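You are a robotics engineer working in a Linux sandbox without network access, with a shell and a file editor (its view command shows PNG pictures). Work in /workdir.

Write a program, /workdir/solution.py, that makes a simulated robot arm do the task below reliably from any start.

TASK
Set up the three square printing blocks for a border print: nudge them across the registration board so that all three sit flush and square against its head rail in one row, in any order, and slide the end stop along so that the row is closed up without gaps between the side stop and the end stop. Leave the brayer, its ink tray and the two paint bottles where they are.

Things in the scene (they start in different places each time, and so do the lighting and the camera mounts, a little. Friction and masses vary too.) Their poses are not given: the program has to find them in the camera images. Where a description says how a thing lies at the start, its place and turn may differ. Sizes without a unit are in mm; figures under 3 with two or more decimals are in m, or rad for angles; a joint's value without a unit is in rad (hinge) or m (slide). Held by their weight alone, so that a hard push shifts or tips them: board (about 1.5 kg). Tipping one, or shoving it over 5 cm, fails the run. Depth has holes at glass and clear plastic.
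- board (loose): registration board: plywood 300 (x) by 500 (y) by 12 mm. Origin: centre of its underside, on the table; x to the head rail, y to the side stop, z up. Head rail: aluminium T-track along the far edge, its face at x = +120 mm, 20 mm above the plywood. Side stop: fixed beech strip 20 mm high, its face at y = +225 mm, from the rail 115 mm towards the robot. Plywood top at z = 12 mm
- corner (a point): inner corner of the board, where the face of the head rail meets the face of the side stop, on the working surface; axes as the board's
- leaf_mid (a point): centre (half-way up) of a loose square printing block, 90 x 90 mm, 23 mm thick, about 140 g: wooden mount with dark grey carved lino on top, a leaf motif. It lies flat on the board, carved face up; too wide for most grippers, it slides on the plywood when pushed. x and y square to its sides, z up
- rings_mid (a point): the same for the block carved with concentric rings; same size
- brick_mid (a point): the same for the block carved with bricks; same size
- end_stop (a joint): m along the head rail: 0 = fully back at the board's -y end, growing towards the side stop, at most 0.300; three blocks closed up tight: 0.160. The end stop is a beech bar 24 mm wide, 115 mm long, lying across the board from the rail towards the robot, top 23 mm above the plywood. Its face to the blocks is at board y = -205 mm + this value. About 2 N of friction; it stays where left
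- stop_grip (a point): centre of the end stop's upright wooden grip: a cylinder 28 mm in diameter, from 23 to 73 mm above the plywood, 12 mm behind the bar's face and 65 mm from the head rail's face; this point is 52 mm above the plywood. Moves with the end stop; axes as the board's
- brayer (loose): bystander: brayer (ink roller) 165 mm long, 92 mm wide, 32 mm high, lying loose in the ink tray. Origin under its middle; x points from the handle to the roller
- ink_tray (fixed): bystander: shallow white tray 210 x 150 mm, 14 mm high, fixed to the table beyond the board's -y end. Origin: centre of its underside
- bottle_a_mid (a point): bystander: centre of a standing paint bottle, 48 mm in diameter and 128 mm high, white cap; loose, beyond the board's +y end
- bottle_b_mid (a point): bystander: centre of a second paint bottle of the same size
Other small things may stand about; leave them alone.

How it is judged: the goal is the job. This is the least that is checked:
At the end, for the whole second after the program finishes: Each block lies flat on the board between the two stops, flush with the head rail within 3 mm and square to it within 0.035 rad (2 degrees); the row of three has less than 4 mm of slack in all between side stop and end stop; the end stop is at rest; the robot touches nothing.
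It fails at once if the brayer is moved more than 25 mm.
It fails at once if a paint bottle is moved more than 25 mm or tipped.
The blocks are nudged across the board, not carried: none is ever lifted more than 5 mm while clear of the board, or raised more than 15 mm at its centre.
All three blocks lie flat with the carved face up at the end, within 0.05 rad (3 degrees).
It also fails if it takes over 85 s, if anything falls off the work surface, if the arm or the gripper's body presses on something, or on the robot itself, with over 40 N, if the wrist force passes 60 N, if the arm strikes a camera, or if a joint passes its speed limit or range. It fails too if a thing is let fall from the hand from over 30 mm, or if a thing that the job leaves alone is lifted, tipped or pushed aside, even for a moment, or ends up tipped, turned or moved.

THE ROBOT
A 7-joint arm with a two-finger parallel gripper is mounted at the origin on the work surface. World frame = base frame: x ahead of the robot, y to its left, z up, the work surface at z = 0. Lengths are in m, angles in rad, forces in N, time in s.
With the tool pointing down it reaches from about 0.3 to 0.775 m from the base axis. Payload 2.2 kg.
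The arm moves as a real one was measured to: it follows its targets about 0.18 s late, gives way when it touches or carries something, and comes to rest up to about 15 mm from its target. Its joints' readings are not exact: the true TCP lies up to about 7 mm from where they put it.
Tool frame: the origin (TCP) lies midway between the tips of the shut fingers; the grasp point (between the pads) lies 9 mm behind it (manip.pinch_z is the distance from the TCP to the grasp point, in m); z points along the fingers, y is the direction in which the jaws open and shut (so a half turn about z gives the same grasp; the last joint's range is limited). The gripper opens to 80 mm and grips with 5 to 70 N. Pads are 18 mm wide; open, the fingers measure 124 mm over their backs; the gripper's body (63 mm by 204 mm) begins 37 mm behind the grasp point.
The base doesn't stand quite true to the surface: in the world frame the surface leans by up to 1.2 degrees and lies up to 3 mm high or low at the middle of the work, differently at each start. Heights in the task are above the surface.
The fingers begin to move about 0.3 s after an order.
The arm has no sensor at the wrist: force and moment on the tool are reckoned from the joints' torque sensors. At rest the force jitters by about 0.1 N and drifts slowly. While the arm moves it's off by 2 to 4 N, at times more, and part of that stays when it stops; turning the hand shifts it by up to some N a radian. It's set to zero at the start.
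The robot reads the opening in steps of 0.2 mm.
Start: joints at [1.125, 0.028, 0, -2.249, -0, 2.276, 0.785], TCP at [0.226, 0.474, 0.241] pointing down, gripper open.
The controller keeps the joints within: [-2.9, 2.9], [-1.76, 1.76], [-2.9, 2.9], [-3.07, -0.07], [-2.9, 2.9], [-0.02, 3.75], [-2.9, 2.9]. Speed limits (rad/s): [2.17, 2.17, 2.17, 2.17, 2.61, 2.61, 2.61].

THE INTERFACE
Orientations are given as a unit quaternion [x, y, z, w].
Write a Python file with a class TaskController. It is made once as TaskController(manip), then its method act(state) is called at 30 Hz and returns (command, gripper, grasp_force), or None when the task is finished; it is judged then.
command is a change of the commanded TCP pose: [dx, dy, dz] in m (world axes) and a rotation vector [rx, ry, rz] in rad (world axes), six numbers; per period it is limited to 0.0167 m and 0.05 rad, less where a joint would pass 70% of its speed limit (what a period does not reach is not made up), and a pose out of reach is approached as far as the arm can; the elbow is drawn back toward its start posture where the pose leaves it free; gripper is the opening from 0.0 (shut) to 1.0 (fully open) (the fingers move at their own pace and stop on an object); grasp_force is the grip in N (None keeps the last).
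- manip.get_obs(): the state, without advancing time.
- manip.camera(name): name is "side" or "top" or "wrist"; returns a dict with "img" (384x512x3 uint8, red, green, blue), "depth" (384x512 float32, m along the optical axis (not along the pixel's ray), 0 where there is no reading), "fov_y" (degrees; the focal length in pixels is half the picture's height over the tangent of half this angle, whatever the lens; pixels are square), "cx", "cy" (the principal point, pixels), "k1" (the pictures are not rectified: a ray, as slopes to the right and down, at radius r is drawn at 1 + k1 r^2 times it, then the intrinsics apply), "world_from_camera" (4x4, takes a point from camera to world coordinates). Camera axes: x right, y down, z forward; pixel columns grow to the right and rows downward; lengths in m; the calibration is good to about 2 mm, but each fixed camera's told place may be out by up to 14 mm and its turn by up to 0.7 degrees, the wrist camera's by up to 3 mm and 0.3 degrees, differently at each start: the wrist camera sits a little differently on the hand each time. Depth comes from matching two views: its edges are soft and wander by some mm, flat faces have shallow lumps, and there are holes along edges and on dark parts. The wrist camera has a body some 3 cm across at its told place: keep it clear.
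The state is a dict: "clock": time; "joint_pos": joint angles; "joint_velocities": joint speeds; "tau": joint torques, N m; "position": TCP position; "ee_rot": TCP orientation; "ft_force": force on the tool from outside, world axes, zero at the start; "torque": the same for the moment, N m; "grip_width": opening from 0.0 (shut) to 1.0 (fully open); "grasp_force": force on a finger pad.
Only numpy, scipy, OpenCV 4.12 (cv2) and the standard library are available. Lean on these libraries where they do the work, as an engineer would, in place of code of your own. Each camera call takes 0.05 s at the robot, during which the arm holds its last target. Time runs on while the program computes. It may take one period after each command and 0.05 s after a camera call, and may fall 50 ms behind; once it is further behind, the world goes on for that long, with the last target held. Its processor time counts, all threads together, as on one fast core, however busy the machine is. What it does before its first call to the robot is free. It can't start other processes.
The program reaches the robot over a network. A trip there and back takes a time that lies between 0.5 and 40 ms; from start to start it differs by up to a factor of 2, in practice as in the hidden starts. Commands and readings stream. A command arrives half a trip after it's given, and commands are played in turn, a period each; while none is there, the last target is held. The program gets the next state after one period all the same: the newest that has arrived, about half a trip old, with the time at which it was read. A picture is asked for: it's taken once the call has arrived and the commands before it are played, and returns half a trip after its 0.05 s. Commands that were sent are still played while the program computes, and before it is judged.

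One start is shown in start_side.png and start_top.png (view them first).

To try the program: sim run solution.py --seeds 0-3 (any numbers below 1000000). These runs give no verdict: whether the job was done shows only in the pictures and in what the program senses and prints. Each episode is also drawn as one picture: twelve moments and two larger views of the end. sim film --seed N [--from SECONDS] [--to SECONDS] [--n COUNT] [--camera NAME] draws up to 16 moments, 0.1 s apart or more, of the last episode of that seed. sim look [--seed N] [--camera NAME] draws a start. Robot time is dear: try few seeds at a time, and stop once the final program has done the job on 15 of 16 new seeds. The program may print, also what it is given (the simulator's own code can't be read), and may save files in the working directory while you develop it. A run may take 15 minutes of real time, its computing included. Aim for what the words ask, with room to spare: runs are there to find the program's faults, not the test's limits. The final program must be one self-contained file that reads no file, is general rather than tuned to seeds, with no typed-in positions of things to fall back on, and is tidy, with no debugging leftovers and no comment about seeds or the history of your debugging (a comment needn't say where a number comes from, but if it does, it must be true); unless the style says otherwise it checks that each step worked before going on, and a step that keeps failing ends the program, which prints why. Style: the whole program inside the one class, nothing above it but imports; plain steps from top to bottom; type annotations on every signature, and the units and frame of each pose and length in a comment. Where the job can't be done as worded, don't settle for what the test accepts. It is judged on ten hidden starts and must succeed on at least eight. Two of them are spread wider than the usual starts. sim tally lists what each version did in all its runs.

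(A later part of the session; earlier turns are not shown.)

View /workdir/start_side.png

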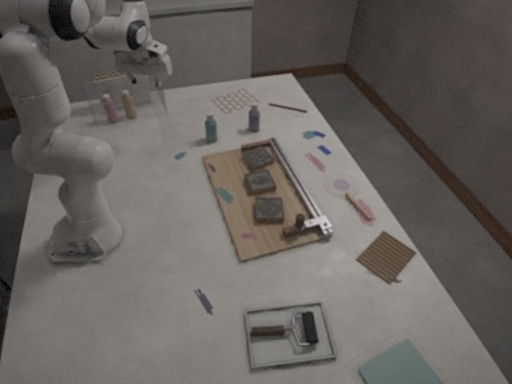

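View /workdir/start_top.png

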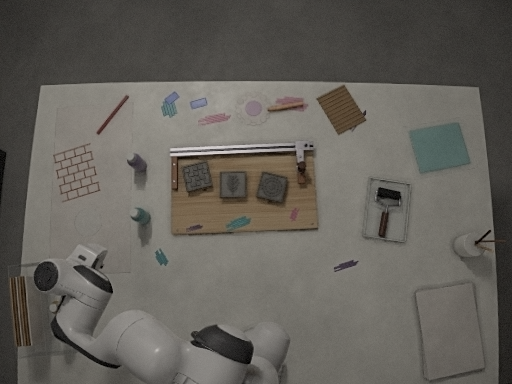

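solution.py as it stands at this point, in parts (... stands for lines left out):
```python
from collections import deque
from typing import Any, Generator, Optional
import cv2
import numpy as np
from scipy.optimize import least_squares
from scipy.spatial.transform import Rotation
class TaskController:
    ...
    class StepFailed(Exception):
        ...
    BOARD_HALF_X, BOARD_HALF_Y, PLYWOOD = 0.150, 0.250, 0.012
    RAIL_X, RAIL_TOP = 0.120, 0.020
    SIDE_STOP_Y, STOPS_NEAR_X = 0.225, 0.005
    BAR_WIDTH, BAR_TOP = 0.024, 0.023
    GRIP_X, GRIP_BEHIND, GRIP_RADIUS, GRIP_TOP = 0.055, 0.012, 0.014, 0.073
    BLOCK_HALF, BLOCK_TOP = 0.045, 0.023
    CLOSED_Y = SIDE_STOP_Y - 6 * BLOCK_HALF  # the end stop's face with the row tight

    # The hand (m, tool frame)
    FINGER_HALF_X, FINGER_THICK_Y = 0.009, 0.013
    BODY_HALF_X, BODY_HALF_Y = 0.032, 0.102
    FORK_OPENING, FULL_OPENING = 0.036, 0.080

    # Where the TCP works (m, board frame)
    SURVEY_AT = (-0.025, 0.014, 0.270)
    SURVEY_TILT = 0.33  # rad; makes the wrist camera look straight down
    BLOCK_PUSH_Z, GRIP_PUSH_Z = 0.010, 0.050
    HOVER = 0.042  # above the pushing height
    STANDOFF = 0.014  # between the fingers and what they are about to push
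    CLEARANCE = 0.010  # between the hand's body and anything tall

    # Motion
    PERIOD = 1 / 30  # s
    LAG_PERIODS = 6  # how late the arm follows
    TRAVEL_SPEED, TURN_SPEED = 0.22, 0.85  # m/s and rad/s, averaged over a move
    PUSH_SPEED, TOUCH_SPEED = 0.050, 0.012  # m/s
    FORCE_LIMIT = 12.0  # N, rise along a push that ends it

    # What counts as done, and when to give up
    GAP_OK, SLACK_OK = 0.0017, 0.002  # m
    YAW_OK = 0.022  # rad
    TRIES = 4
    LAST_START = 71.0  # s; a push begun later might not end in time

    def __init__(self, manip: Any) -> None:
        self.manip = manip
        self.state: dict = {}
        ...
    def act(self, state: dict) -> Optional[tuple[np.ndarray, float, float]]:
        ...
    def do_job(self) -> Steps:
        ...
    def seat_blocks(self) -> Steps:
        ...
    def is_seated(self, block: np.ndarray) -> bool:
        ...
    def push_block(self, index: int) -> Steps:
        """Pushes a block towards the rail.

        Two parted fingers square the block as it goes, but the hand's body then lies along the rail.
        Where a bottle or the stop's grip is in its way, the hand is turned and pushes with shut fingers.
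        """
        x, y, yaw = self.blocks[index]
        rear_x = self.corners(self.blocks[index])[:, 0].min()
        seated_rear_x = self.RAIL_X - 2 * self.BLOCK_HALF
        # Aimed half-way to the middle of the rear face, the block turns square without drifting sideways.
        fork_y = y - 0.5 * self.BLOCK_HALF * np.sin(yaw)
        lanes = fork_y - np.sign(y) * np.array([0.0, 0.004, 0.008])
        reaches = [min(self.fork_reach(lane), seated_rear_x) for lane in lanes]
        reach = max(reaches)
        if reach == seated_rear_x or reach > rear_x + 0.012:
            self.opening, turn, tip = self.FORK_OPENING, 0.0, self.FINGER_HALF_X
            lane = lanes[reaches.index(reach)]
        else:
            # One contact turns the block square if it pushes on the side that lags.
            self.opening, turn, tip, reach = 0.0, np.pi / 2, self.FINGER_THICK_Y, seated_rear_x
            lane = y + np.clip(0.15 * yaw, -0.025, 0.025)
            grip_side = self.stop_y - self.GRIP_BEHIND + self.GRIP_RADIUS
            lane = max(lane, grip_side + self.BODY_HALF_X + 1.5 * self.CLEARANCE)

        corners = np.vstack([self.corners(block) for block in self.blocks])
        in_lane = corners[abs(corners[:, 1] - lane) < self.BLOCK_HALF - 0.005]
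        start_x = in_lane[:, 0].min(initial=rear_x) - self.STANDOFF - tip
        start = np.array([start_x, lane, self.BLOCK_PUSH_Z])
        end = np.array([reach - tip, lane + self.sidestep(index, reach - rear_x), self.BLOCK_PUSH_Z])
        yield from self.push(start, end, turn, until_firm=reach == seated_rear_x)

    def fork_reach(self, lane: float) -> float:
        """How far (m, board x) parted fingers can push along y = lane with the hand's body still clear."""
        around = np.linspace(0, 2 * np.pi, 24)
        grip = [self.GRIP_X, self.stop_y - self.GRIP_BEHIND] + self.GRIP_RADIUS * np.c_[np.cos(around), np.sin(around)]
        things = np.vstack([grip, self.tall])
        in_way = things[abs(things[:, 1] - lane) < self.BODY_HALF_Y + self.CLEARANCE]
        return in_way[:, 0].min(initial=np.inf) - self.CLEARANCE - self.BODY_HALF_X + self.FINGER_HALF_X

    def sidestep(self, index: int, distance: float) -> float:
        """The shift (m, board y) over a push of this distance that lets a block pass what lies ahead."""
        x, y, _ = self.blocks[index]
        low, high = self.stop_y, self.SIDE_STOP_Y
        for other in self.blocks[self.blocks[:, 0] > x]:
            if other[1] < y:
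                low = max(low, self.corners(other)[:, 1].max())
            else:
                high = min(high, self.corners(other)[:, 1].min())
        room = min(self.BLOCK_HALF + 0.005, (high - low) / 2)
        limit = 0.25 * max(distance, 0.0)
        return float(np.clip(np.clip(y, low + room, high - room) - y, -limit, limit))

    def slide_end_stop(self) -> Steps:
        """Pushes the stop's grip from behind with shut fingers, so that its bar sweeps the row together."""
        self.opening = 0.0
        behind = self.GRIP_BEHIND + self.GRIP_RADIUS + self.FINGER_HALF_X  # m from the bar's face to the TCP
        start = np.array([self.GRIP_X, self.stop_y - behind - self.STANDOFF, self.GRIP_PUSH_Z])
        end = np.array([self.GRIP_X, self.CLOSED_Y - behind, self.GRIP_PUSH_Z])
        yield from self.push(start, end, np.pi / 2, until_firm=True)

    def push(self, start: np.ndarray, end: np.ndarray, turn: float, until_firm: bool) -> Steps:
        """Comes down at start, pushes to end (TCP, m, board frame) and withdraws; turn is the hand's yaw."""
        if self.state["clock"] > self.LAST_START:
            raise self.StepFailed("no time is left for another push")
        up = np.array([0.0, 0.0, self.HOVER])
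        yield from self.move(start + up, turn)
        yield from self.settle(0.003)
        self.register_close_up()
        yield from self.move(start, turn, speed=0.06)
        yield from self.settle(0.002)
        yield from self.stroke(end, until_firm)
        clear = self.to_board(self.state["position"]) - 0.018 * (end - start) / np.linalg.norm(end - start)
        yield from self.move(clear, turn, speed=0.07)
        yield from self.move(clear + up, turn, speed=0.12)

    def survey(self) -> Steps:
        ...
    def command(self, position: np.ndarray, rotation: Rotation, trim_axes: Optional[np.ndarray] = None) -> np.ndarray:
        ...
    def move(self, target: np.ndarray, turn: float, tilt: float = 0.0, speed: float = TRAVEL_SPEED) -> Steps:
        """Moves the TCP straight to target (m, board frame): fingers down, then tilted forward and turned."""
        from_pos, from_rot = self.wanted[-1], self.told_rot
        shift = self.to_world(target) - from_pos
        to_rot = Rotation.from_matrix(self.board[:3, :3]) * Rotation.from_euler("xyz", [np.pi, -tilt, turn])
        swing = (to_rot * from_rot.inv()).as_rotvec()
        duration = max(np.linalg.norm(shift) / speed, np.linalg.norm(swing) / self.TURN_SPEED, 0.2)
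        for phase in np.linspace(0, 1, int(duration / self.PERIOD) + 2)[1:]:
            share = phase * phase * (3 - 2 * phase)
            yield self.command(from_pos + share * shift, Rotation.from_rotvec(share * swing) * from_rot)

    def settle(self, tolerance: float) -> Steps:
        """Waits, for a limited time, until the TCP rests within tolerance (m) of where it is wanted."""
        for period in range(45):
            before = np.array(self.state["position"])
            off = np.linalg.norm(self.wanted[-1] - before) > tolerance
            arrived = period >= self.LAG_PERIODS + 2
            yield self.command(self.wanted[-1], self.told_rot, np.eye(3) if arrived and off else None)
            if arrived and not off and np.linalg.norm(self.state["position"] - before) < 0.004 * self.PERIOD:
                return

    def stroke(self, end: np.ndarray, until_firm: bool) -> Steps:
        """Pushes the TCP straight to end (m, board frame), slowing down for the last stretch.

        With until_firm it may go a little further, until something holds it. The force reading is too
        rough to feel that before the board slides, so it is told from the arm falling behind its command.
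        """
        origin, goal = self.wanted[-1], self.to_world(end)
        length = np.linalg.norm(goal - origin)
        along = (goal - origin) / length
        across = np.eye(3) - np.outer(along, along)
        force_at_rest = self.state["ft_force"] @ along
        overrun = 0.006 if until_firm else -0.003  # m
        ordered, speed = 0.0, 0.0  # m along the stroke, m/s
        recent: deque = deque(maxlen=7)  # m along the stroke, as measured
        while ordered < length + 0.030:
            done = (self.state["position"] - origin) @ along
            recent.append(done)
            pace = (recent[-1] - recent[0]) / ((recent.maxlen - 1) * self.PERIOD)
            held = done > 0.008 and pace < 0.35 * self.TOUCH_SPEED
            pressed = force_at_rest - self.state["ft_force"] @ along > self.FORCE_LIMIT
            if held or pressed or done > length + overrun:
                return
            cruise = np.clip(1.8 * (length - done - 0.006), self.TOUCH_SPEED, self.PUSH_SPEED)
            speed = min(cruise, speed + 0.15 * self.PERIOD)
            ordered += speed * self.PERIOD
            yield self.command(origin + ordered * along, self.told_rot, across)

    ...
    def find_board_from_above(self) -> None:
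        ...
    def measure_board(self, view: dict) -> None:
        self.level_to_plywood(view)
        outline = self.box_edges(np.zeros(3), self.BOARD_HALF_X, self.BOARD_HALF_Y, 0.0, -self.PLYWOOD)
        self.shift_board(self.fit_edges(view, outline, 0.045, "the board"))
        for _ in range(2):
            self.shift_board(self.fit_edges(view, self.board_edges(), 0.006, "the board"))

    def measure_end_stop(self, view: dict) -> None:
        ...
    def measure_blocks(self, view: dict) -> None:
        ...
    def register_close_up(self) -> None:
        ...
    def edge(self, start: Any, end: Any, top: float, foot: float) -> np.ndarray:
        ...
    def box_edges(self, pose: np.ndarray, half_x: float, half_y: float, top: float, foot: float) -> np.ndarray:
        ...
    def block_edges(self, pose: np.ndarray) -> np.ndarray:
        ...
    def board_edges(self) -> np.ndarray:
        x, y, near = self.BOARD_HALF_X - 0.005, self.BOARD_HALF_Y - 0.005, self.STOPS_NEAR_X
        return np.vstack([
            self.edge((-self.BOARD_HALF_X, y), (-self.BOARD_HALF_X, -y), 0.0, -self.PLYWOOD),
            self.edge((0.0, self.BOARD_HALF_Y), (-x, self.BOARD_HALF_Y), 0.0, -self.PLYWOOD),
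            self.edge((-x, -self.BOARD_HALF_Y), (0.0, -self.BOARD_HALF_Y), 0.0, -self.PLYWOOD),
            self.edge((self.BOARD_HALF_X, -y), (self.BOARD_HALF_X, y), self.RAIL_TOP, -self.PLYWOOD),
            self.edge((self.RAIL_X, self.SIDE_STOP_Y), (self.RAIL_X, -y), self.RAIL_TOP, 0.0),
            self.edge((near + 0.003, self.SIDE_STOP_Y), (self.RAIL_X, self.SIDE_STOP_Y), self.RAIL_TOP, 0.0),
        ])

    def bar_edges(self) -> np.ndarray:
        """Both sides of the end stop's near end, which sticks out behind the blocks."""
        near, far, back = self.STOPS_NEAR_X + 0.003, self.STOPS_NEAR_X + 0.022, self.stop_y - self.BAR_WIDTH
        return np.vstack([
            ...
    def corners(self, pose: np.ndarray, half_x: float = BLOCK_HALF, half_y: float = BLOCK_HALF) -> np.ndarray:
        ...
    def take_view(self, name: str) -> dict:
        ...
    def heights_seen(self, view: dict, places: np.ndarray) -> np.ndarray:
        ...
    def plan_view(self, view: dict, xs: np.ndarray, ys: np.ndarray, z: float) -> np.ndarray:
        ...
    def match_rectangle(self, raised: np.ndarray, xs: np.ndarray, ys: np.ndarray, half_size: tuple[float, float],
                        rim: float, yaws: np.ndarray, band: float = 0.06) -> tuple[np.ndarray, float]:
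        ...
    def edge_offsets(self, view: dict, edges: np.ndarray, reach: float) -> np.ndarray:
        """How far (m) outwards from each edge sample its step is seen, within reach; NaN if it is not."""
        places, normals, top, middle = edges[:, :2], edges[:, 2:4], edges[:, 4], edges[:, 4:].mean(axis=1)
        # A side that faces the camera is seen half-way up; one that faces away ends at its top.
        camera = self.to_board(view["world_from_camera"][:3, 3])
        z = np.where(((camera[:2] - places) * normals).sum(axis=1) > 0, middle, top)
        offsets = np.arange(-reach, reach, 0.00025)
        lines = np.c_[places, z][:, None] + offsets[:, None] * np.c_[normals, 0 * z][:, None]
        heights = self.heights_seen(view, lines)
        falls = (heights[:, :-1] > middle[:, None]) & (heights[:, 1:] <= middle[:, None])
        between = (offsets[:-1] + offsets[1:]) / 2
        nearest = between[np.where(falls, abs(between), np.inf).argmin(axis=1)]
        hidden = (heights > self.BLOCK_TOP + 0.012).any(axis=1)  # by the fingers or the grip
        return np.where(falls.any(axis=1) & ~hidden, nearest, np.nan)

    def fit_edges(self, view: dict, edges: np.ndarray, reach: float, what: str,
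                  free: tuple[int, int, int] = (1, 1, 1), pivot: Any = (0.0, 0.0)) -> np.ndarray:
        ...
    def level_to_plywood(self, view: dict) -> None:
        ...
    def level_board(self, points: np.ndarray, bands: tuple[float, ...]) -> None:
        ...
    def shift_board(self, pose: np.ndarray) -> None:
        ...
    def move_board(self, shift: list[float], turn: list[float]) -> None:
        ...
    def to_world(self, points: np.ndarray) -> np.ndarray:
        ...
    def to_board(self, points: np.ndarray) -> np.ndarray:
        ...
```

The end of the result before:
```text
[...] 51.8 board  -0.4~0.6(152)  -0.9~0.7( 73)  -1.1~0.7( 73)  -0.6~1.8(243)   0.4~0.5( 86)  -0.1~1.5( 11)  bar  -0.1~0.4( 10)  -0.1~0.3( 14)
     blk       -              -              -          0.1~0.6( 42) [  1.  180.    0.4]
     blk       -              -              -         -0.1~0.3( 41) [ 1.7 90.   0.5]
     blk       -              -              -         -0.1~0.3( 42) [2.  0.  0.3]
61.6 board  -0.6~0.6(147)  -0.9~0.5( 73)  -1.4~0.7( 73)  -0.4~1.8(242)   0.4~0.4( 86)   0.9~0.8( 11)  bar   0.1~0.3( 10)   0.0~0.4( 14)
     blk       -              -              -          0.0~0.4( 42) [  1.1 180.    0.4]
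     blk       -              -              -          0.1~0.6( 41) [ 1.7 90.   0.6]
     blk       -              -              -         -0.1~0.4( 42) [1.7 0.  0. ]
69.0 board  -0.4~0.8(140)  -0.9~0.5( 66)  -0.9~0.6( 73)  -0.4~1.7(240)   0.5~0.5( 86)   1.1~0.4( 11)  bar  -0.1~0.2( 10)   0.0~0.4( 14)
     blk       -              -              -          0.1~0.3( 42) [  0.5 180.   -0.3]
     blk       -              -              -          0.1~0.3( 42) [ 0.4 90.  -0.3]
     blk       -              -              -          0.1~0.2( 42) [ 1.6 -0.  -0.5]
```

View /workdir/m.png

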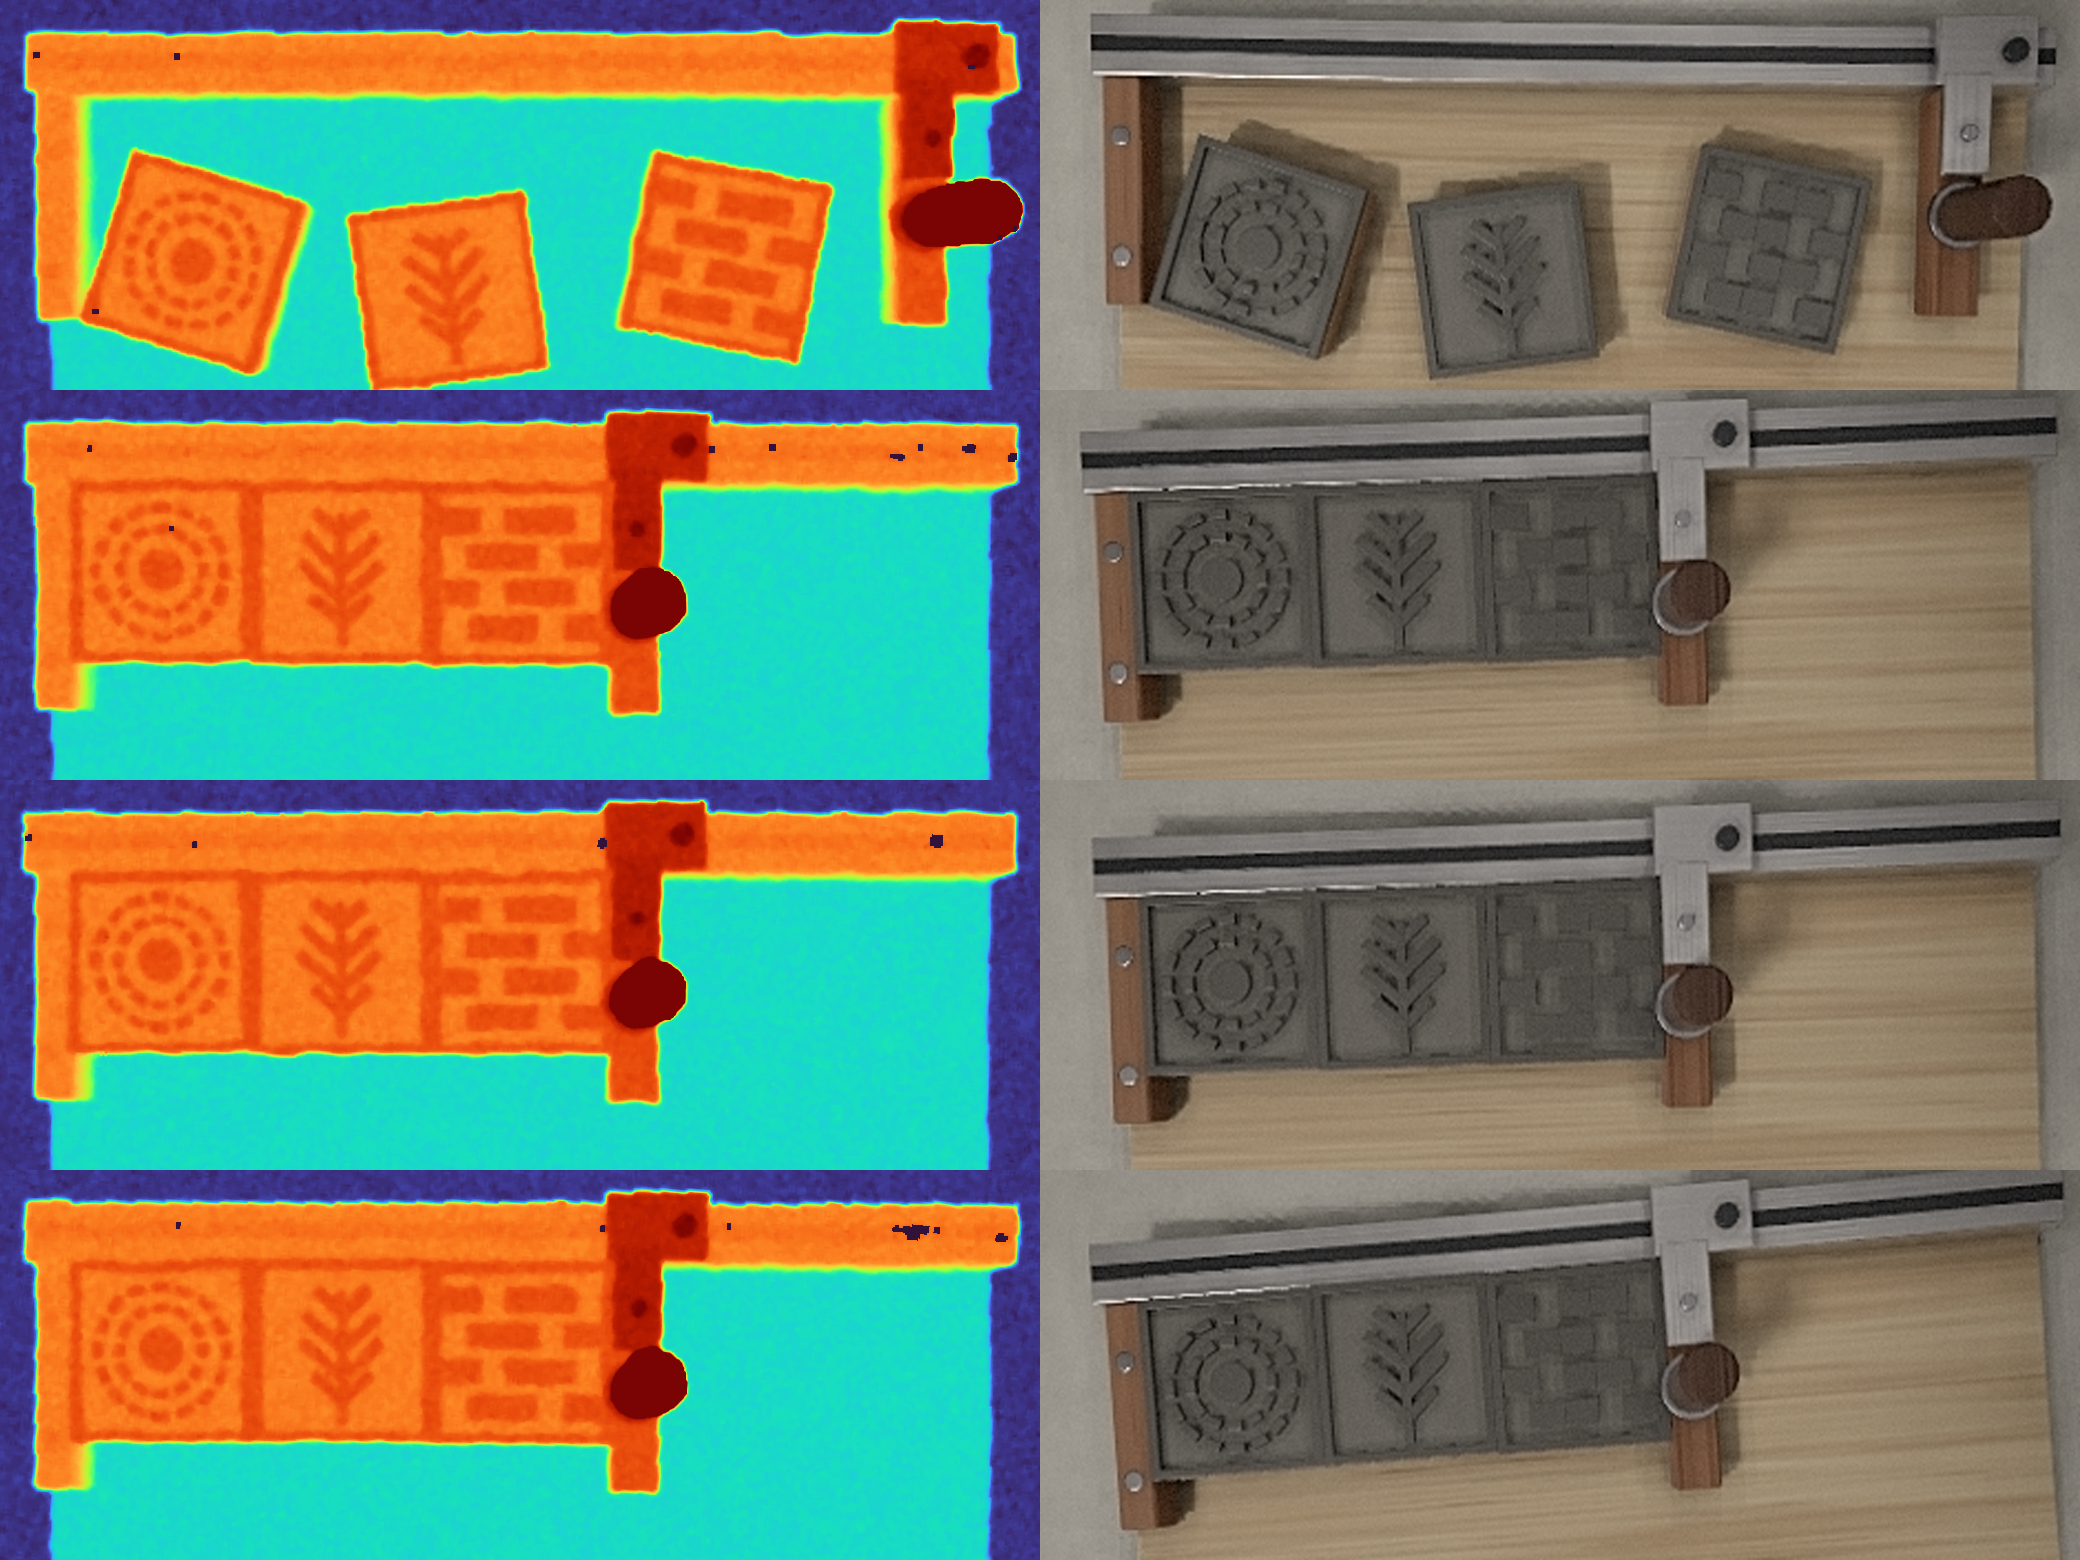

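```bash
cd /workdir; cat > an2.py <<'E'
import pickle,glob,numpy as np,sys
from scipy.spatial.transform import Rotation as R
np.set_printoptions(precision=2,suppress=True,linewidth=190)
log,shots,strokes=pickle.load(open(sorted(glob.glob('data/run*'))[int(sys.argv[1])],'rb'))
for k in range(0,len(log),24):
    ph,st,w,tr,B=log[k]
    v=np.max([abs(l[1]['joint_velocities']) for l in log[k:k+24]],axis=0)
    print(f"{st['clock']:5.1f} {ph:7s}",st['joint_pos'],'v',v.argmax()+1,f'{v.max():.2f}','trim',(tr*1e3).round(),'eul',(R.from_matrix(B[:3,:3]).inv()*R.from_quat(st['ee_rot'])*R.from_euler('x',np.pi)).as_euler('xyz',degrees=True).round(1))
E
python3 an2.py -1
```

```text
  0.0 survey  [ 1.12  0.03  0.   -2.25 -0.    2.28  0.79] v 4 0.40 trim [0. 0. 0.] eul [-0.5  0.5 74.5]
  0.9 survey  [ 1.04 -0.08 -0.07 -2.36 -0.04  2.31  0.88] v 1 0.58 trim [0. 0. 0.] eul [-1.9 -1.1 62.5]
  1.7 survey  [ 0.66 -0.35 -0.2  -2.61 -0.22  2.43  1.1 ] v 1 0.57 trim [0. 0. 0.] eul [ -3.5 -10.8  27.7]
  2.5 survey  [ 0.34 -0.34 -0.26 -2.59 -0.26  2.55  1.2 ] v 2 0.23 trim [0. 0. 0.] eul [ -0. -18.   2.]
  3.4 survey  [ 0.27 -0.29 -0.22 -2.58 -0.24  2.57  1.2 ] v 7 0.83 trim [0. 0. 0.] eul [ -0.7 -15.6  -0.6]
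  4.2 survey  [ 0.12  0.17 -0.26 -2.61  0.13  2.8   0.72] v 2 0.43 trim [0. 0. 0.] eul [-0.5 -0.4 -1.4]
  5.0 survey  [ 0.04  0.23 -0.19 -2.58  0.15  2.81  0.69] v 2 0.26 trim [ 5. -1. -0.] eul [-0.1 -0.2 -1.1]
  5.8 survey  [-0.04  0.33 -0.11 -2.56  0.15  2.89  0.69] v 2 0.18 trim [ 5. -1. -0.] eul [-0.4  0.5 -1. ]
  6.6 survey  [-0.07  0.35 -0.08 -2.55  0.15  2.91  0.69] v 4 0.13 trim [ 5. -3. -3.] eul [-0.   0.4 -1.3]
  7.4 stroke  [-0.1   0.38 -0.06 -2.52  0.12  2.91  0.69] v 4 0.14 trim [ 5. -2. -5.] eul [-0.1 -0.5 -0.5]
  8.2 stroke  [-0.11  0.41 -0.05 -2.46  0.1   2.88  0.69] v 2 0.12 trim [ 6. -1. -3.] eul [-0.  -0.4  0.3]
  9.0 after   [-0.12  0.4  -0.04 -2.46  0.09  2.87  0.7 ] v 2 0.83 trim [ 6. -1. -3.] eul [0.  0.1 0.4]
  9.8 survey  [-0.06  0.03  0.   -2.56 -0.01  2.75  0.88] v 2 0.84 trim [ 6. -1. -3.] eul [ 0.4 -9.   0.7]
 10.6 survey  [-0.02 -0.3   0.09 -2.6  -0.07  2.63  1.07] v 7 1.12 trim [ 6. -1. -3.] eul [  0.4 -18.5   0.4]
 11.6 survey  [ 0.03 -0.26 -0.01 -2.63 -0.07  2.66  0.8 ] v 7 1.67 trim [ 6. -1. -3.] eul [ -2.8 -15.4  13.5]
 12.4 survey  [ 0.07  0.08 -0.19 -2.6   0.15  2.75 -0.44] v 7 1.27 trim [ 6. -1. -3.] eul [-2.7 -3.8 65.4]
 13.2 survey  [-0.04  0.27 -0.13 -2.51  0.12  2.78 -0.86] v 6 0.06 trim [ 5. -2. -3.] eul [ 0.3 -0.1 88.1]
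 14.0 survey  [-0.08  0.27 -0.1  -2.51  0.1   2.79 -0.86] v 2 0.26 trim [ 5. -3. -2.] eul [-0.2 -0.5 88.6]
 14.8 survey  [-0.11  0.39 -0.07 -2.49  0.1   2.87 -0.86] v 4 0.14 trim [ 5. -3. -2.] eul [ 0.3  0.1 89. ]
 15.6 stroke  [-0.12  0.41 -0.06 -2.44  0.08  2.87 -0.86] v 4 0.13 trim [ 5. -2. -5.] eul [-0.7  0.1 89.7]
 16.4 stroke  [-0.13  0.44 -0.05 -2.38  0.07  2.84 -0.86] v 2 0.23 trim [ 5. -1. -5.] eul [-0.5  0.  90.3]
 17.2 survey  [-0.14  0.42 -0.04 -2.4   0.06  2.82 -0.86] v 7 1.00 trim [ 5. -1. -5.] eul [-0.1  0.  90.4]
 18.0 survey  [-0.11  0.2  -0.03 -2.48  0.11  2.76 -0.5 ] v 7 1.59 trim [ 5. -1. -5.] eul [-3.5 -3.6 69.6]
 18.8 survey  [-0.07 -0.18  0.1  -2.59  0.04  2.7   0.65] v 7 1.33 trim [ 5. -1. -5.] eul [ -1.7 -16.2  17.3]
 19.7 survey  [-0.1  -0.28  0.18 -2.59 -0.03  2.64  1.05] v 2 0.85 trim [ 5. -1. -5.] eul [  0.4 -18.    0.6]
 20.5 survey  [ 0.02  0.13  0.26 -2.5  -0.17  2.71  1.37] v 2 0.83 trim [ 5. -1. -5.] eul [-0.4 -4.8  0.8]
 21.3 survey  [ 0.13  0.37  0.21 -2.34 -0.18  2.71  1.43] v 1 0.09 trim [ 5.  3. -0.] eul [-0.2  0.2  0.7]
 22.1 survey  [ 0.19  0.36  0.17 -2.34 -0.15  2.71  1.43] v 2 0.21 trim [-0.  1.  6.] eul [-0.2 -0.2  0. ]
 22.9 survey  [ 0.24  0.4   0.12 -2.34 -0.14  2.75  1.43] v 2 0.21 trim [-1.  1.  6.] eul [-0.8  0.2 -0.3]
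 23.7 survey  [ 0.27  0.44  0.09 -2.34 -0.12  2.79  1.43] v 2 0.05 trim [ 4.  2. -4.] eul [-0.7  0.2 -0.9]
 24.5 stroke  [ 0.29  0.47  0.07 -2.32 -0.1   2.8   1.42] v 4 0.15 trim [ 6.  3. -4.] eul [-0.6  0.2 -0.9]
 25.3 stroke  [ 0.29  0.51  0.05 -2.24 -0.08  2.77  1.37] v 4 0.15 trim [ 6.  2. -4.] eul [-0.4 -0.6 -0.9]
 26.1 stroke  [ 0.29  0.55  0.03 -2.16 -0.06  2.73  1.34] v 6 0.05 trim [ 6.  1. -4.] eul [-0.5 -0.6 -0.9]
 26.9 after   [ 0.29  0.56  0.03 -2.13 -0.05  2.71  1.32] v 2 0.31 trim [ 6.  0. -2.] eul [-0.6 -0.4 -0.7]
 27.7 survey  [ 0.29  0.51  0.03 -2.14 -0.04  2.68  1.32] v 2 0.95 trim [ 6.  0. -2.] eul [-0.5 -0.6 -0.5]
 28.5 survey  [ 0.25  0.03 -0.07 -2.44 -0.13  2.67  1.28] v 2 0.94 trim [ 6.  0. -2.] eul [  0.1 -11.3  -1.8]
 29.3 survey  [ 0.17 -0.3  -0.1  -2.6  -0.19  2.63  1.2 ] v 2 0.84 trim [ 6.  0. -2.] eul [  0.6 -18.4  -1.6]
 30.2 survey  [ 0.16 -0.03 -0.07 -2.64 -0.1   2.74  1.15] v 2 0.84 trim [ 6.  0. -2.] eul [-0.5 -7.  -1.1]
 31.0 survey  [ 0.16  0.24 -0.04 -2.56 -0.    2.81  1.09] v 2 0.01 trim [5. 0. 1.] eul [-0.9  0.  -0.8]
 31.8 survey  [ 0.15  0.24 -0.03 -2.56 -0.    2.81  1.09] v 2 0.23 trim [-1. -0.  6.] eul [-0.8 -0.1 -0.8]
 32.7 survey  [ 0.14  0.28 -0.02 -2.56 -0.    2.85  1.09] v 2 0.23 trim [-2. -0.  6.] eul [-0.9  0.2 -0.7]
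 33.5 survey  [ 0.14  0.34 -0.01 -2.56 -0.    2.9   1.09] v 2 0.08 trim [ 5.  0. -4.] eul [-0.9  0.3 -0.7]
 34.3 stroke  [ 0.13  0.37 -0.01 -2.53 -0.    2.91  1.09] v 4 0.16 trim [ 6.  1. -4.] eul [-0.8  0.2 -0.8]
 35.1 stroke  [ 0.11  0.41 -0.01 -2.44 -0.    2.87  1.08] v 4 0.16 trim [ 6. -0. -5.] eul [-0.6 -0.7 -1. ]
 35.9 stroke  [ 0.1   0.46 -0.01 -2.34 -0.    2.82  1.06] v 6 0.05 trim [ 6.  0. -4.] eul [-0.7 -0.6 -1.1]
 36.7 after   [ 0.09  0.47 -0.01 -2.31 -0.    2.8   1.06] v 2 0.33 trim [ 6.  0. -3.] eul [-0.7 -0.3 -1. ]
 37.5 survey  [ 0.09  0.42 -0.   -2.32 -0.    2.76  1.06] v 2 0.99 trim [ 6.  0. -3.] eul [-0.6 -0.3 -0.7]
 38.3 survey  [ 0.09 -0.11 -0.02 -2.53 -0.1   2.67  1.1 ] v 2 0.88 trim [ 6.  0. -3.] eul [  0.4 -14.4   0.6]
 39.1 survey  [ 0.08 -0.3  -0.01 -2.6  -0.12  2.63  1.11] v 7 1.70 trim [ 6.  0. -3.] eul [  0.7 -18.1   0.3]
 39.9 survey  [ 0.12 -0.16 -0.26 -2.59  0.03  2.66  0.31] v 7 1.70 trim [ 6.  0. -3.] eul [ -3.1 -12.2  27.7]
 40.7 survey  [-0.05  0.26 -0.32 -2.3   0.21  2.59 -0.91] v 7 0.91 trim [ 6.  0. -3.] eul [-2.4 -1.3 76.1]
 41.5 survey  [-0.19  0.35 -0.22 -2.21  0.18  2.58 -1.09] v 1 0.15 trim [  3. -13.  -7.] eul [-1.1 -0.4 85.4]
 42.4 survey  [-0.27  0.36 -0.17 -2.21  0.15  2.58 -1.1 ] v 2 0.21 trim [  3. -14.  -8.] eul [-1.3 -1.4 86.1]
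 43.2 survey  [-0.31  0.45 -0.12 -2.19  0.13  2.64 -1.1 ] v 1 0.05 trim [  4. -14.  -8.] eul [-0.1 -0.7 87. ]
 44.0 stroke  [-0.34  0.45 -0.09 -2.19  0.1   2.64 -1.08] v 7 0.10 trim [  6. -13.  -8.] eul [-0.3 -0.8 87.5]
 44.8 stroke  [-0.33  0.45 -0.06 -2.19  0.07  2.65 -1.02] v 7 0.11 trim [ -2. -11.  -8.] eul [-0.1 -0.9 87.4]
 45.6 stroke  [-0.28  0.43 -0.03 -2.24  0.05  2.68 -0.93] v 7 0.11 trim [-11. -10.  -2.] eul [-0.4 -0.8 87.4]
 46.4 stroke  [-0.22  0.41 -0.02 -2.26  0.03  2.68 -0.84] v 7 0.11 trim [ -8. -10.  -0.] eul [-0.2 -0.7 87.3]
 47.2 stroke  [-0.17  0.41 -0.01 -2.26  0.02  2.68 -0.76] v 7 0.06 trim [ -6. -11.  -1.] eul [-0.1 -0.7 87.3]
 48.0 stroke  [-0.15  0.41 -0.01 -2.26  0.02  2.68 -0.74] v 7 0.03 trim [ -3. -11.  -2.] eul [-0.1 -0.7 87.2]
 48.8 after   [-0.14  0.41 -0.01 -2.26  0.02  2.68 -0.72] v 2 0.32 trim [ -2. -11.  -3.] eul [-0.1 -0.6 87.2]
 49.6 survey  [-0.17  0.34 -0.01 -2.26  0.02  2.62 -0.73] v 7 1.23 trim [ -2. -11.  -3.] eul [-0.9 -0.7 85.5]
 50.4 survey  [-0.12  0.12 -0.01 -2.39  0.08  2.62 -0.26] v 7 1.54 trim [ -2. -11.  -3.] eul [-3.6 -5.7 58.6]
 51.2 survey  [-0.1  -0.25  0.15 -2.59  0.01  2.65  0.86] v 7 1.03 trim [ -2. -11.  -3.] eul [ -0.2 -17.5   7.7]
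 52.1 survey  [-0.12 -0.32  0.2  -2.61 -0.04  2.62  1.1 ] v 7 1.43 trim [ -2. -11.  -3.] eul [  0.3 -18.2  -2.1]
 52.9 survey  [ 0.02 -0.13  0.02 -2.63 -0.    2.72  0.46] v 7 1.46 trim [ -2. -11.  -3.] eul [ -4.4 -11.   31.4]
 53.7 survey  [ 0.03  0.23  0.   -2.48  0.05  2.75 -0.44] v 7 0.52 trim [ -2. -11.  -3.] eul [-1.  -1.2 78.9]
 54.5 survey  [ 0.02  0.3   0.01 -2.43  0.02  2.76 -0.53] v 2 0.10 trim [  8. -10. -10.] eul [-0.4 -0.4 85.4]
 55.4 survey  [ 0.02  0.33  0.01 -2.41  0.02  2.76 -0.53] v 2 0.25 trim [  8. -10. -10.] eul [-0.4 -0.5 85.4]
 56.2 survey  [ 0.02  0.44  0.01 -2.38  0.02  2.84 -0.53] v 4 0.01 trim [  8. -10.  -9.] eul [-0.1 -0.4 85.4]
 57.0 survey  [ 0.02  0.44  0.01 -2.38  0.02  2.84 -0.53] v 4 0.02 trim [ 3. -8. -5.] eul [-0.1 -0.4 85.5]
 57.8 stroke  [ 0.02  0.44  0.01 -2.38  0.02  2.84 -0.53] v 4 0.03 trim [ 2. -9. -1.] eul [-0.3 -0.4 85.5]
 58.6 after   [ 0.02  0.44  0.01 -2.36  0.02  2.83 -0.53] v 2 0.38 trim [  1. -12.  -5.] eul [-0.9 -0.6 85.6]
 59.4 survey  [ 0.02  0.38  0.01 -2.39  0.02  2.79 -0.54] v 7 1.02 trim [  1. -12.  -5.] eul [-0.7 -0.6 85.6]
 60.2 survey  [ 0.03  0.15 -0.   -2.49  0.09  2.76 -0.19] v 7 1.44 trim [  1. -12.  -5.] eul [-4.1 -5.3 62.8]
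 61.0 survey  [-0.01 -0.23  0.07 -2.59 -0.02  2.68  0.84] v 7 1.03 trim [  1. -12.  -5.] eul [ -0.8 -17.2  10.7]
 61.8 survey  [-0.05 -0.31  0.12 -2.6  -0.06  2.63  1.11] v 2 1.00 trim [  1. -12.  -5.] eul [  1.  -18.5  -2.3]
 62.6 survey  [-0.01  0.16  0.16 -2.47 -0.12  2.71  1.25] v 2 0.92 trim [  1. -12.  -5.] eul [-0.3 -4.2 -2.4]
 63.4 survey  [ 0.04  0.36  0.13 -2.33 -0.12  2.71  1.26] v 1 0.07 trim [ 6. -6. -6.] eul [-0.3 -0.6 -2. ]
 64.3 survey  [ 0.08  0.37  0.1  -2.32 -0.12  2.71  1.27] v 2 0.22 trim [ 6. -6. -7.] eul [-1.1 -0.5 -1.9]
 65.1 survey  [ 0.12  0.48  0.06 -2.3  -0.11  2.79  1.27] v 4 0.04 trim [ 6. -6. -7.] eul [-0.9  0.  -2.1]
 65.9 stroke  [ 0.13  0.48  0.05 -2.28 -0.1   2.79  1.27] v 4 0.04 trim [  6.  -6. -10.] eul [-0.8 -0.5 -2.9]
 66.7 after   [ 0.13  0.5   0.04 -2.26 -0.09  2.78  1.27] v 2 0.33 trim [ 6. -7. -9.] eul [-0.7 -0.7 -3.6]
 67.5 survey  [ 0.15  0.44  0.04 -2.28 -0.07  2.75  1.27] v 2 1.01 trim [ 6. -7. -9.] eul [-0.7 -0.8 -3.4]
 68.3 survey  [ 0.15 -0.09 -0.04 -2.52 -0.16  2.69  1.26] v 2 0.93 trim [ 6. -7. -9.] eul [  0.8 -14.3  -4.1]
```

```bash
cd /workdir; python3 - <<'E'
s=open('solution.py').read()
def r(a,b):
    global s
    assert s.count(a)==1,a
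    s=s.replace(a,b)
r("FINGER_THICK_Y = 0.009, 0.013","FINGER_THICK_Y = 0.009, 0.017")
r("TURN_SPEED = 0.22, 0.85","TURN_SPEED = 0.22, 0.95")
r("GAP_OK, SLACK_OK = 0.0017, 0.002","GAP_OK, SLACK_OK = 0.0016, 0.002")
r("YAW_OK = 0.022","YAW_OK = 0.021")
r("""        # Aimed half-way to the middle of the rear face, the block turns square without drifting sideways.
        fork_y = y - 0.5 * self.BLOCK_HALF * np.sin(yaw)
        lanes = fork_y - np.sign(y) * np.array([0.0, 0.004, 0.008])
""","""        rear_middle_y = y - self.BLOCK_HALF * np.sin(yaw)  # as it turns square, the block swings to this y
        lanes = (3 * rear_middle_y + y) / 4 - np.sign(y) * np.array([0.0, 0.004, 0.008])
""")
r("""        end = np.array([reach - tip, lane + self.sidestep(index, reach - rear_x), self.BLOCK_PUSH_Z])
""","""        steer_limit = 0.2 * max(reach - rear_x, 0.0)
        steer = np.clip(self.free_y(index) - rear_middle_y, -steer_limit, steer_limit)
        end = np.array([reach - tip, lane + steer, self.BLOCK_PUSH_Z])
""")
a=s.index("    def sidestep");b=s.index("    def slide_end_stop")
s=s[:a]+'''    def free_y(self, index: int) -> float:
        """The y (m, board frame) nearest a block's own at which it can pass the stops and the blocks ahead."""
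        x, y, _ = self.blocks[index]
        low, high = self.stop_y, self.SIDE_STOP_Y
        for other in self.blocks[self.blocks[:, 0] > x]:
            if other[1] < y:
                low = max(low, self.corners(other)[:, 1].max())
            else:
                high = min(high, self.corners(other)[:, 1].min())
        room = min(self.BLOCK_HALF + 0.005, (high - low) / 2)
        return float(np.clip(y, low + room, high - room))

'''+s[b:]
r("in_way = things[abs(things[:, 1] - lane) < self.BODY_HALF_Y + self.CLEARANCE]","in_way = things[abs(things[:, 1] - lane) < self.BODY_HALF_Y + 1.5 * self.CLEARANCE]")
r("self.settle(0.003)","self.settle(0.006)")
r("self.settle(0.002)","self.settle(0.003)")
r("""        from_pos, from_rot = self.wanted[-1], self.told_rot
        shift = self.to_world(target) - from_pos
""","""        from_pos, from_rot, to_pos = self.wanted[-1], self.told_rot, self.to_world(target)
        shift = to_pos - from_pos
""")
r("""        duration = max(np.linalg.norm(shift) / speed, np.linalg.norm(swing) / self.TURN_SPEED, 0.2)
""","""        base_turn = np.arctan2(to_pos[1], to_pos[0]) - np.arctan2(from_pos[1], from_pos[0])
        wrist_turn = max(np.linalg.norm(swing), np.linalg.norm(swing - [0, 0, base_turn]))
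        duration = max(np.linalg.norm(shift) / speed, wrist_turn / self.TURN_SPEED, 0.2)
""")
r("""0.004 * self.PERIOD:
                return
""","""0.004 * self.PERIOD:
                break
        # More than friction explains was lost to a joint's speed limit; the next move makes it up.
        reached = Rotation.from_quat(self.state["ee_rot"])
        if (reached * self.told_rot.inv()).magnitude() > 0.05:
            self.told_rot = reached
""")
r("deque(maxlen=7)","deque(maxlen=11)")
r("pace < 0.35 *","pace < 0.3 *")
r("hidden = (heights > self.BLOCK_TOP + 0.012).any(axis=1)  # by the fingers or the grip","hidden = (heights > self.BLOCK_TOP + 0.004).any(axis=1)  # by the fingers, or the stop's grip or carriage")
r("""self.board_edges(), 0.006, "the board"))
""","""self.board_edges(), 0.006, "the board"))
        self.shift_board(self.fit_edges(view, self.rail_face(), 0.004, "the rail", free=(1, 0, 0)))
""")
r("""            self.edge((self.RAIL_X, self.SIDE_STOP_Y), (self.RAIL_X, -y), self.RAIL_TOP, 0.0),
""","")
r("""self.SIDE_STOP_Y), self.RAIL_TOP, 0.0),
        ])
""","""self.SIDE_STOP_Y), self.RAIL_TOP, 0.0),
            self.rail_face(),
        ])

    def rail_face(self) -> np.ndarray:
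        return self.edge((self.RAIL_X, self.SIDE_STOP_Y), (self.RAIL_X, -self.SIDE_STOP_Y), self.RAIL_TOP, 0.0)
""")
open('solution.py','w').write(s)
E
python3 an.py -1 e
```

```text
2.9 board  -0.6~0.7(139)  -1.4~0.8( 73)  -0.9~0.7( 73)  -0.6~1.0(224)  -0.1~0.4( 48)  -0.1~0.6(208)  bar  -0.4~0.5( 10)  -0.5~0.5( 14)
     blk   0.1~0.4( 42)   0.4~0.3( 41)   0.1~0.4( 36)   0.1~0.4( 41) [ 40.7 163.5 -17. ]
     blk  -0.1~0.4( 42)   0.1~0.3( 42)  -0.1~0.3( 42)   0.1~0.5( 42) [55.8 36.1  7.9]
     blk   0.4~0.3( 42)   0.1~0.4( 41)   0.4~0.4( 42)   0.1~0.5( 41) [  38.4 -102.9  -11.2]
10.8 board  -0.6~0.7(127)  -0.9~0.4( 73)  -0.9~0.6( 73)  -0.6~0.6(221)  -0.4~0.5( 47)  -0.1~0.5(207)  bar  -0.4~0.3( 10)  -0.2~0.4( 14)
     blk   0.1~0.4( 42)   0.4~0.4( 41)   0.1~0.5( 36)   0.4~0.4( 41) [ 40.5 163.4 -17.1]
     blk   0.1~0.4( 42)   0.1~0.4( 42)   0.0~0.4( 42)   0.1~0.3( 41) [55.7 35.9  8. ]
     blk   0.3~0.3( 42)   0.4~0.5( 41)   0.4~0.3( 42)   0.4~0.4( 41) [ 22.  -96.6  -3.2]
19.4 board  -0.6~0.6(145)  -0.9~0.5( 73)  -0.6~0.7( 73)  -0.4~0.7(222)  -0.4~1.1( 48)   0.1~0.6(159)  bar  -0.4~0.2( 10)  -0.1~0.2( 14)
     blk   0.1~0.4( 41)   0.1~0.4( 42)   0.3~0.4( 36)   0.1~0.5( 42) [ 40.2 163.8 -17.3]
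     blk  -0.2~0.4( 42)   0.0~0.3( 42)  -0.1~0.4( 42)  -0.1~0.3( 42) [55.6 36.4  8. ]
     blk   0.4~0.5( 42)       -          0.4~0.4( 42)  -0.1~0.4( 42) [  0.7 -92.3  -0.2]
29.4 board  -0.9~0.7(126)  -0.9~0.5( 73)  -1.4~0.6( 73)  -0.6~0.8(223)   0.9~0.4( 11)  -0.1~0.6(115)  bar  -0.4~0.4( 10)   0.0~0.6( 14)
     blk   0.1~0.3( 42)       -              -          0.0~0.5( 42) [  0.9 178.4  -0.7]
     blk  -0.1~0.5( 42)  -0.1~0.4( 42)  -0.1~0.4( 42)  -0.1~0.4( 42) [55.6 36.4  7.9]
     blk   0.4~0.3( 42)       -          0.4~0.6( 42)  -0.1~0.3( 42) [  0.6 -92.4  -0.2]
38.9 board  -0.6~0.7(126)  -0.9~0.7( 73)  -0.9~0.8( 73)  -0.6~1.0(226)   0.6~0.7( 11)  -0.1~0.6( 67)  bar  -0.2~0.3( 10)  -0.1~0.3( 14)
     blk   0.0~0.2( 42)       -              -         -0.1~0.4( 41) [  0.9 178.3  -0.4]
     blk   0.0~0.5( 42)       -          0.0~0.7( 42)   0.1~0.6( 42) [ 1.2 29.9 -0.9]
     blk   0.4~0.6( 42)       -          0.4~0.2( 42)  -0.1~0.2( 42) [  1.  -92.2  -0. ]
51.8 board  -0.6~0.6(152)  -0.9~0.7( 73)  -1.1~0.7( 73)  -0.4~0.9(224)  -0.1~1.5( 11)  -0.1~0.5( 76)  bar  -0.1~0.3( 10)  -0.1~0.2( 14)
     blk       -              -              -          0.1~0.6( 42) [  0.9 180.    0.5]
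     blk       -              -              -         -0.1~0.3( 41) [ 1.5 90.   0.6]
     blk       -              -              -         -0.1~0.3( 42) [ 1.8 -0.   0.4]
61.6 board  -0.9~0.6(147)  -0.9~0.5( 73)  -1.4~0.7( 73)  -0.1~0.7(222)   0.9~0.8( 11)   0.1~0.4( 74)  bar   0.1~0.3( 10)   0.0~0.4( 14)
     blk       -              -              -          0.1~0.4( 42) [  0.8 180.    0.5]
     blk       -              -              -          0.1~0.6( 41) [ 1.5 90.   0.6]
     blk       -              -              -         -0.1~0.4( 41) [ 1.4 -0.  -0. ]
69.0 board  -0.6~0.7(139)  -1.0~0.5( 66)  -0.9~0.5( 73)  -0.4~0.8(222)   1.1~0.4( 11)   0.1~0.5( 73)  bar  -0.2~0.3( 10)  -0.1~0.3( 14)
     blk       -              -              -          0.1~0.3( 42) [  0.6 180.   -0.2]
     blk       -              -              -          0.1~0.3( 41) [ 0.3 90.  -0.2]
     blk       -              -              -          0.1~0.2( 42) [ 1.4  0.  -0.4]
```

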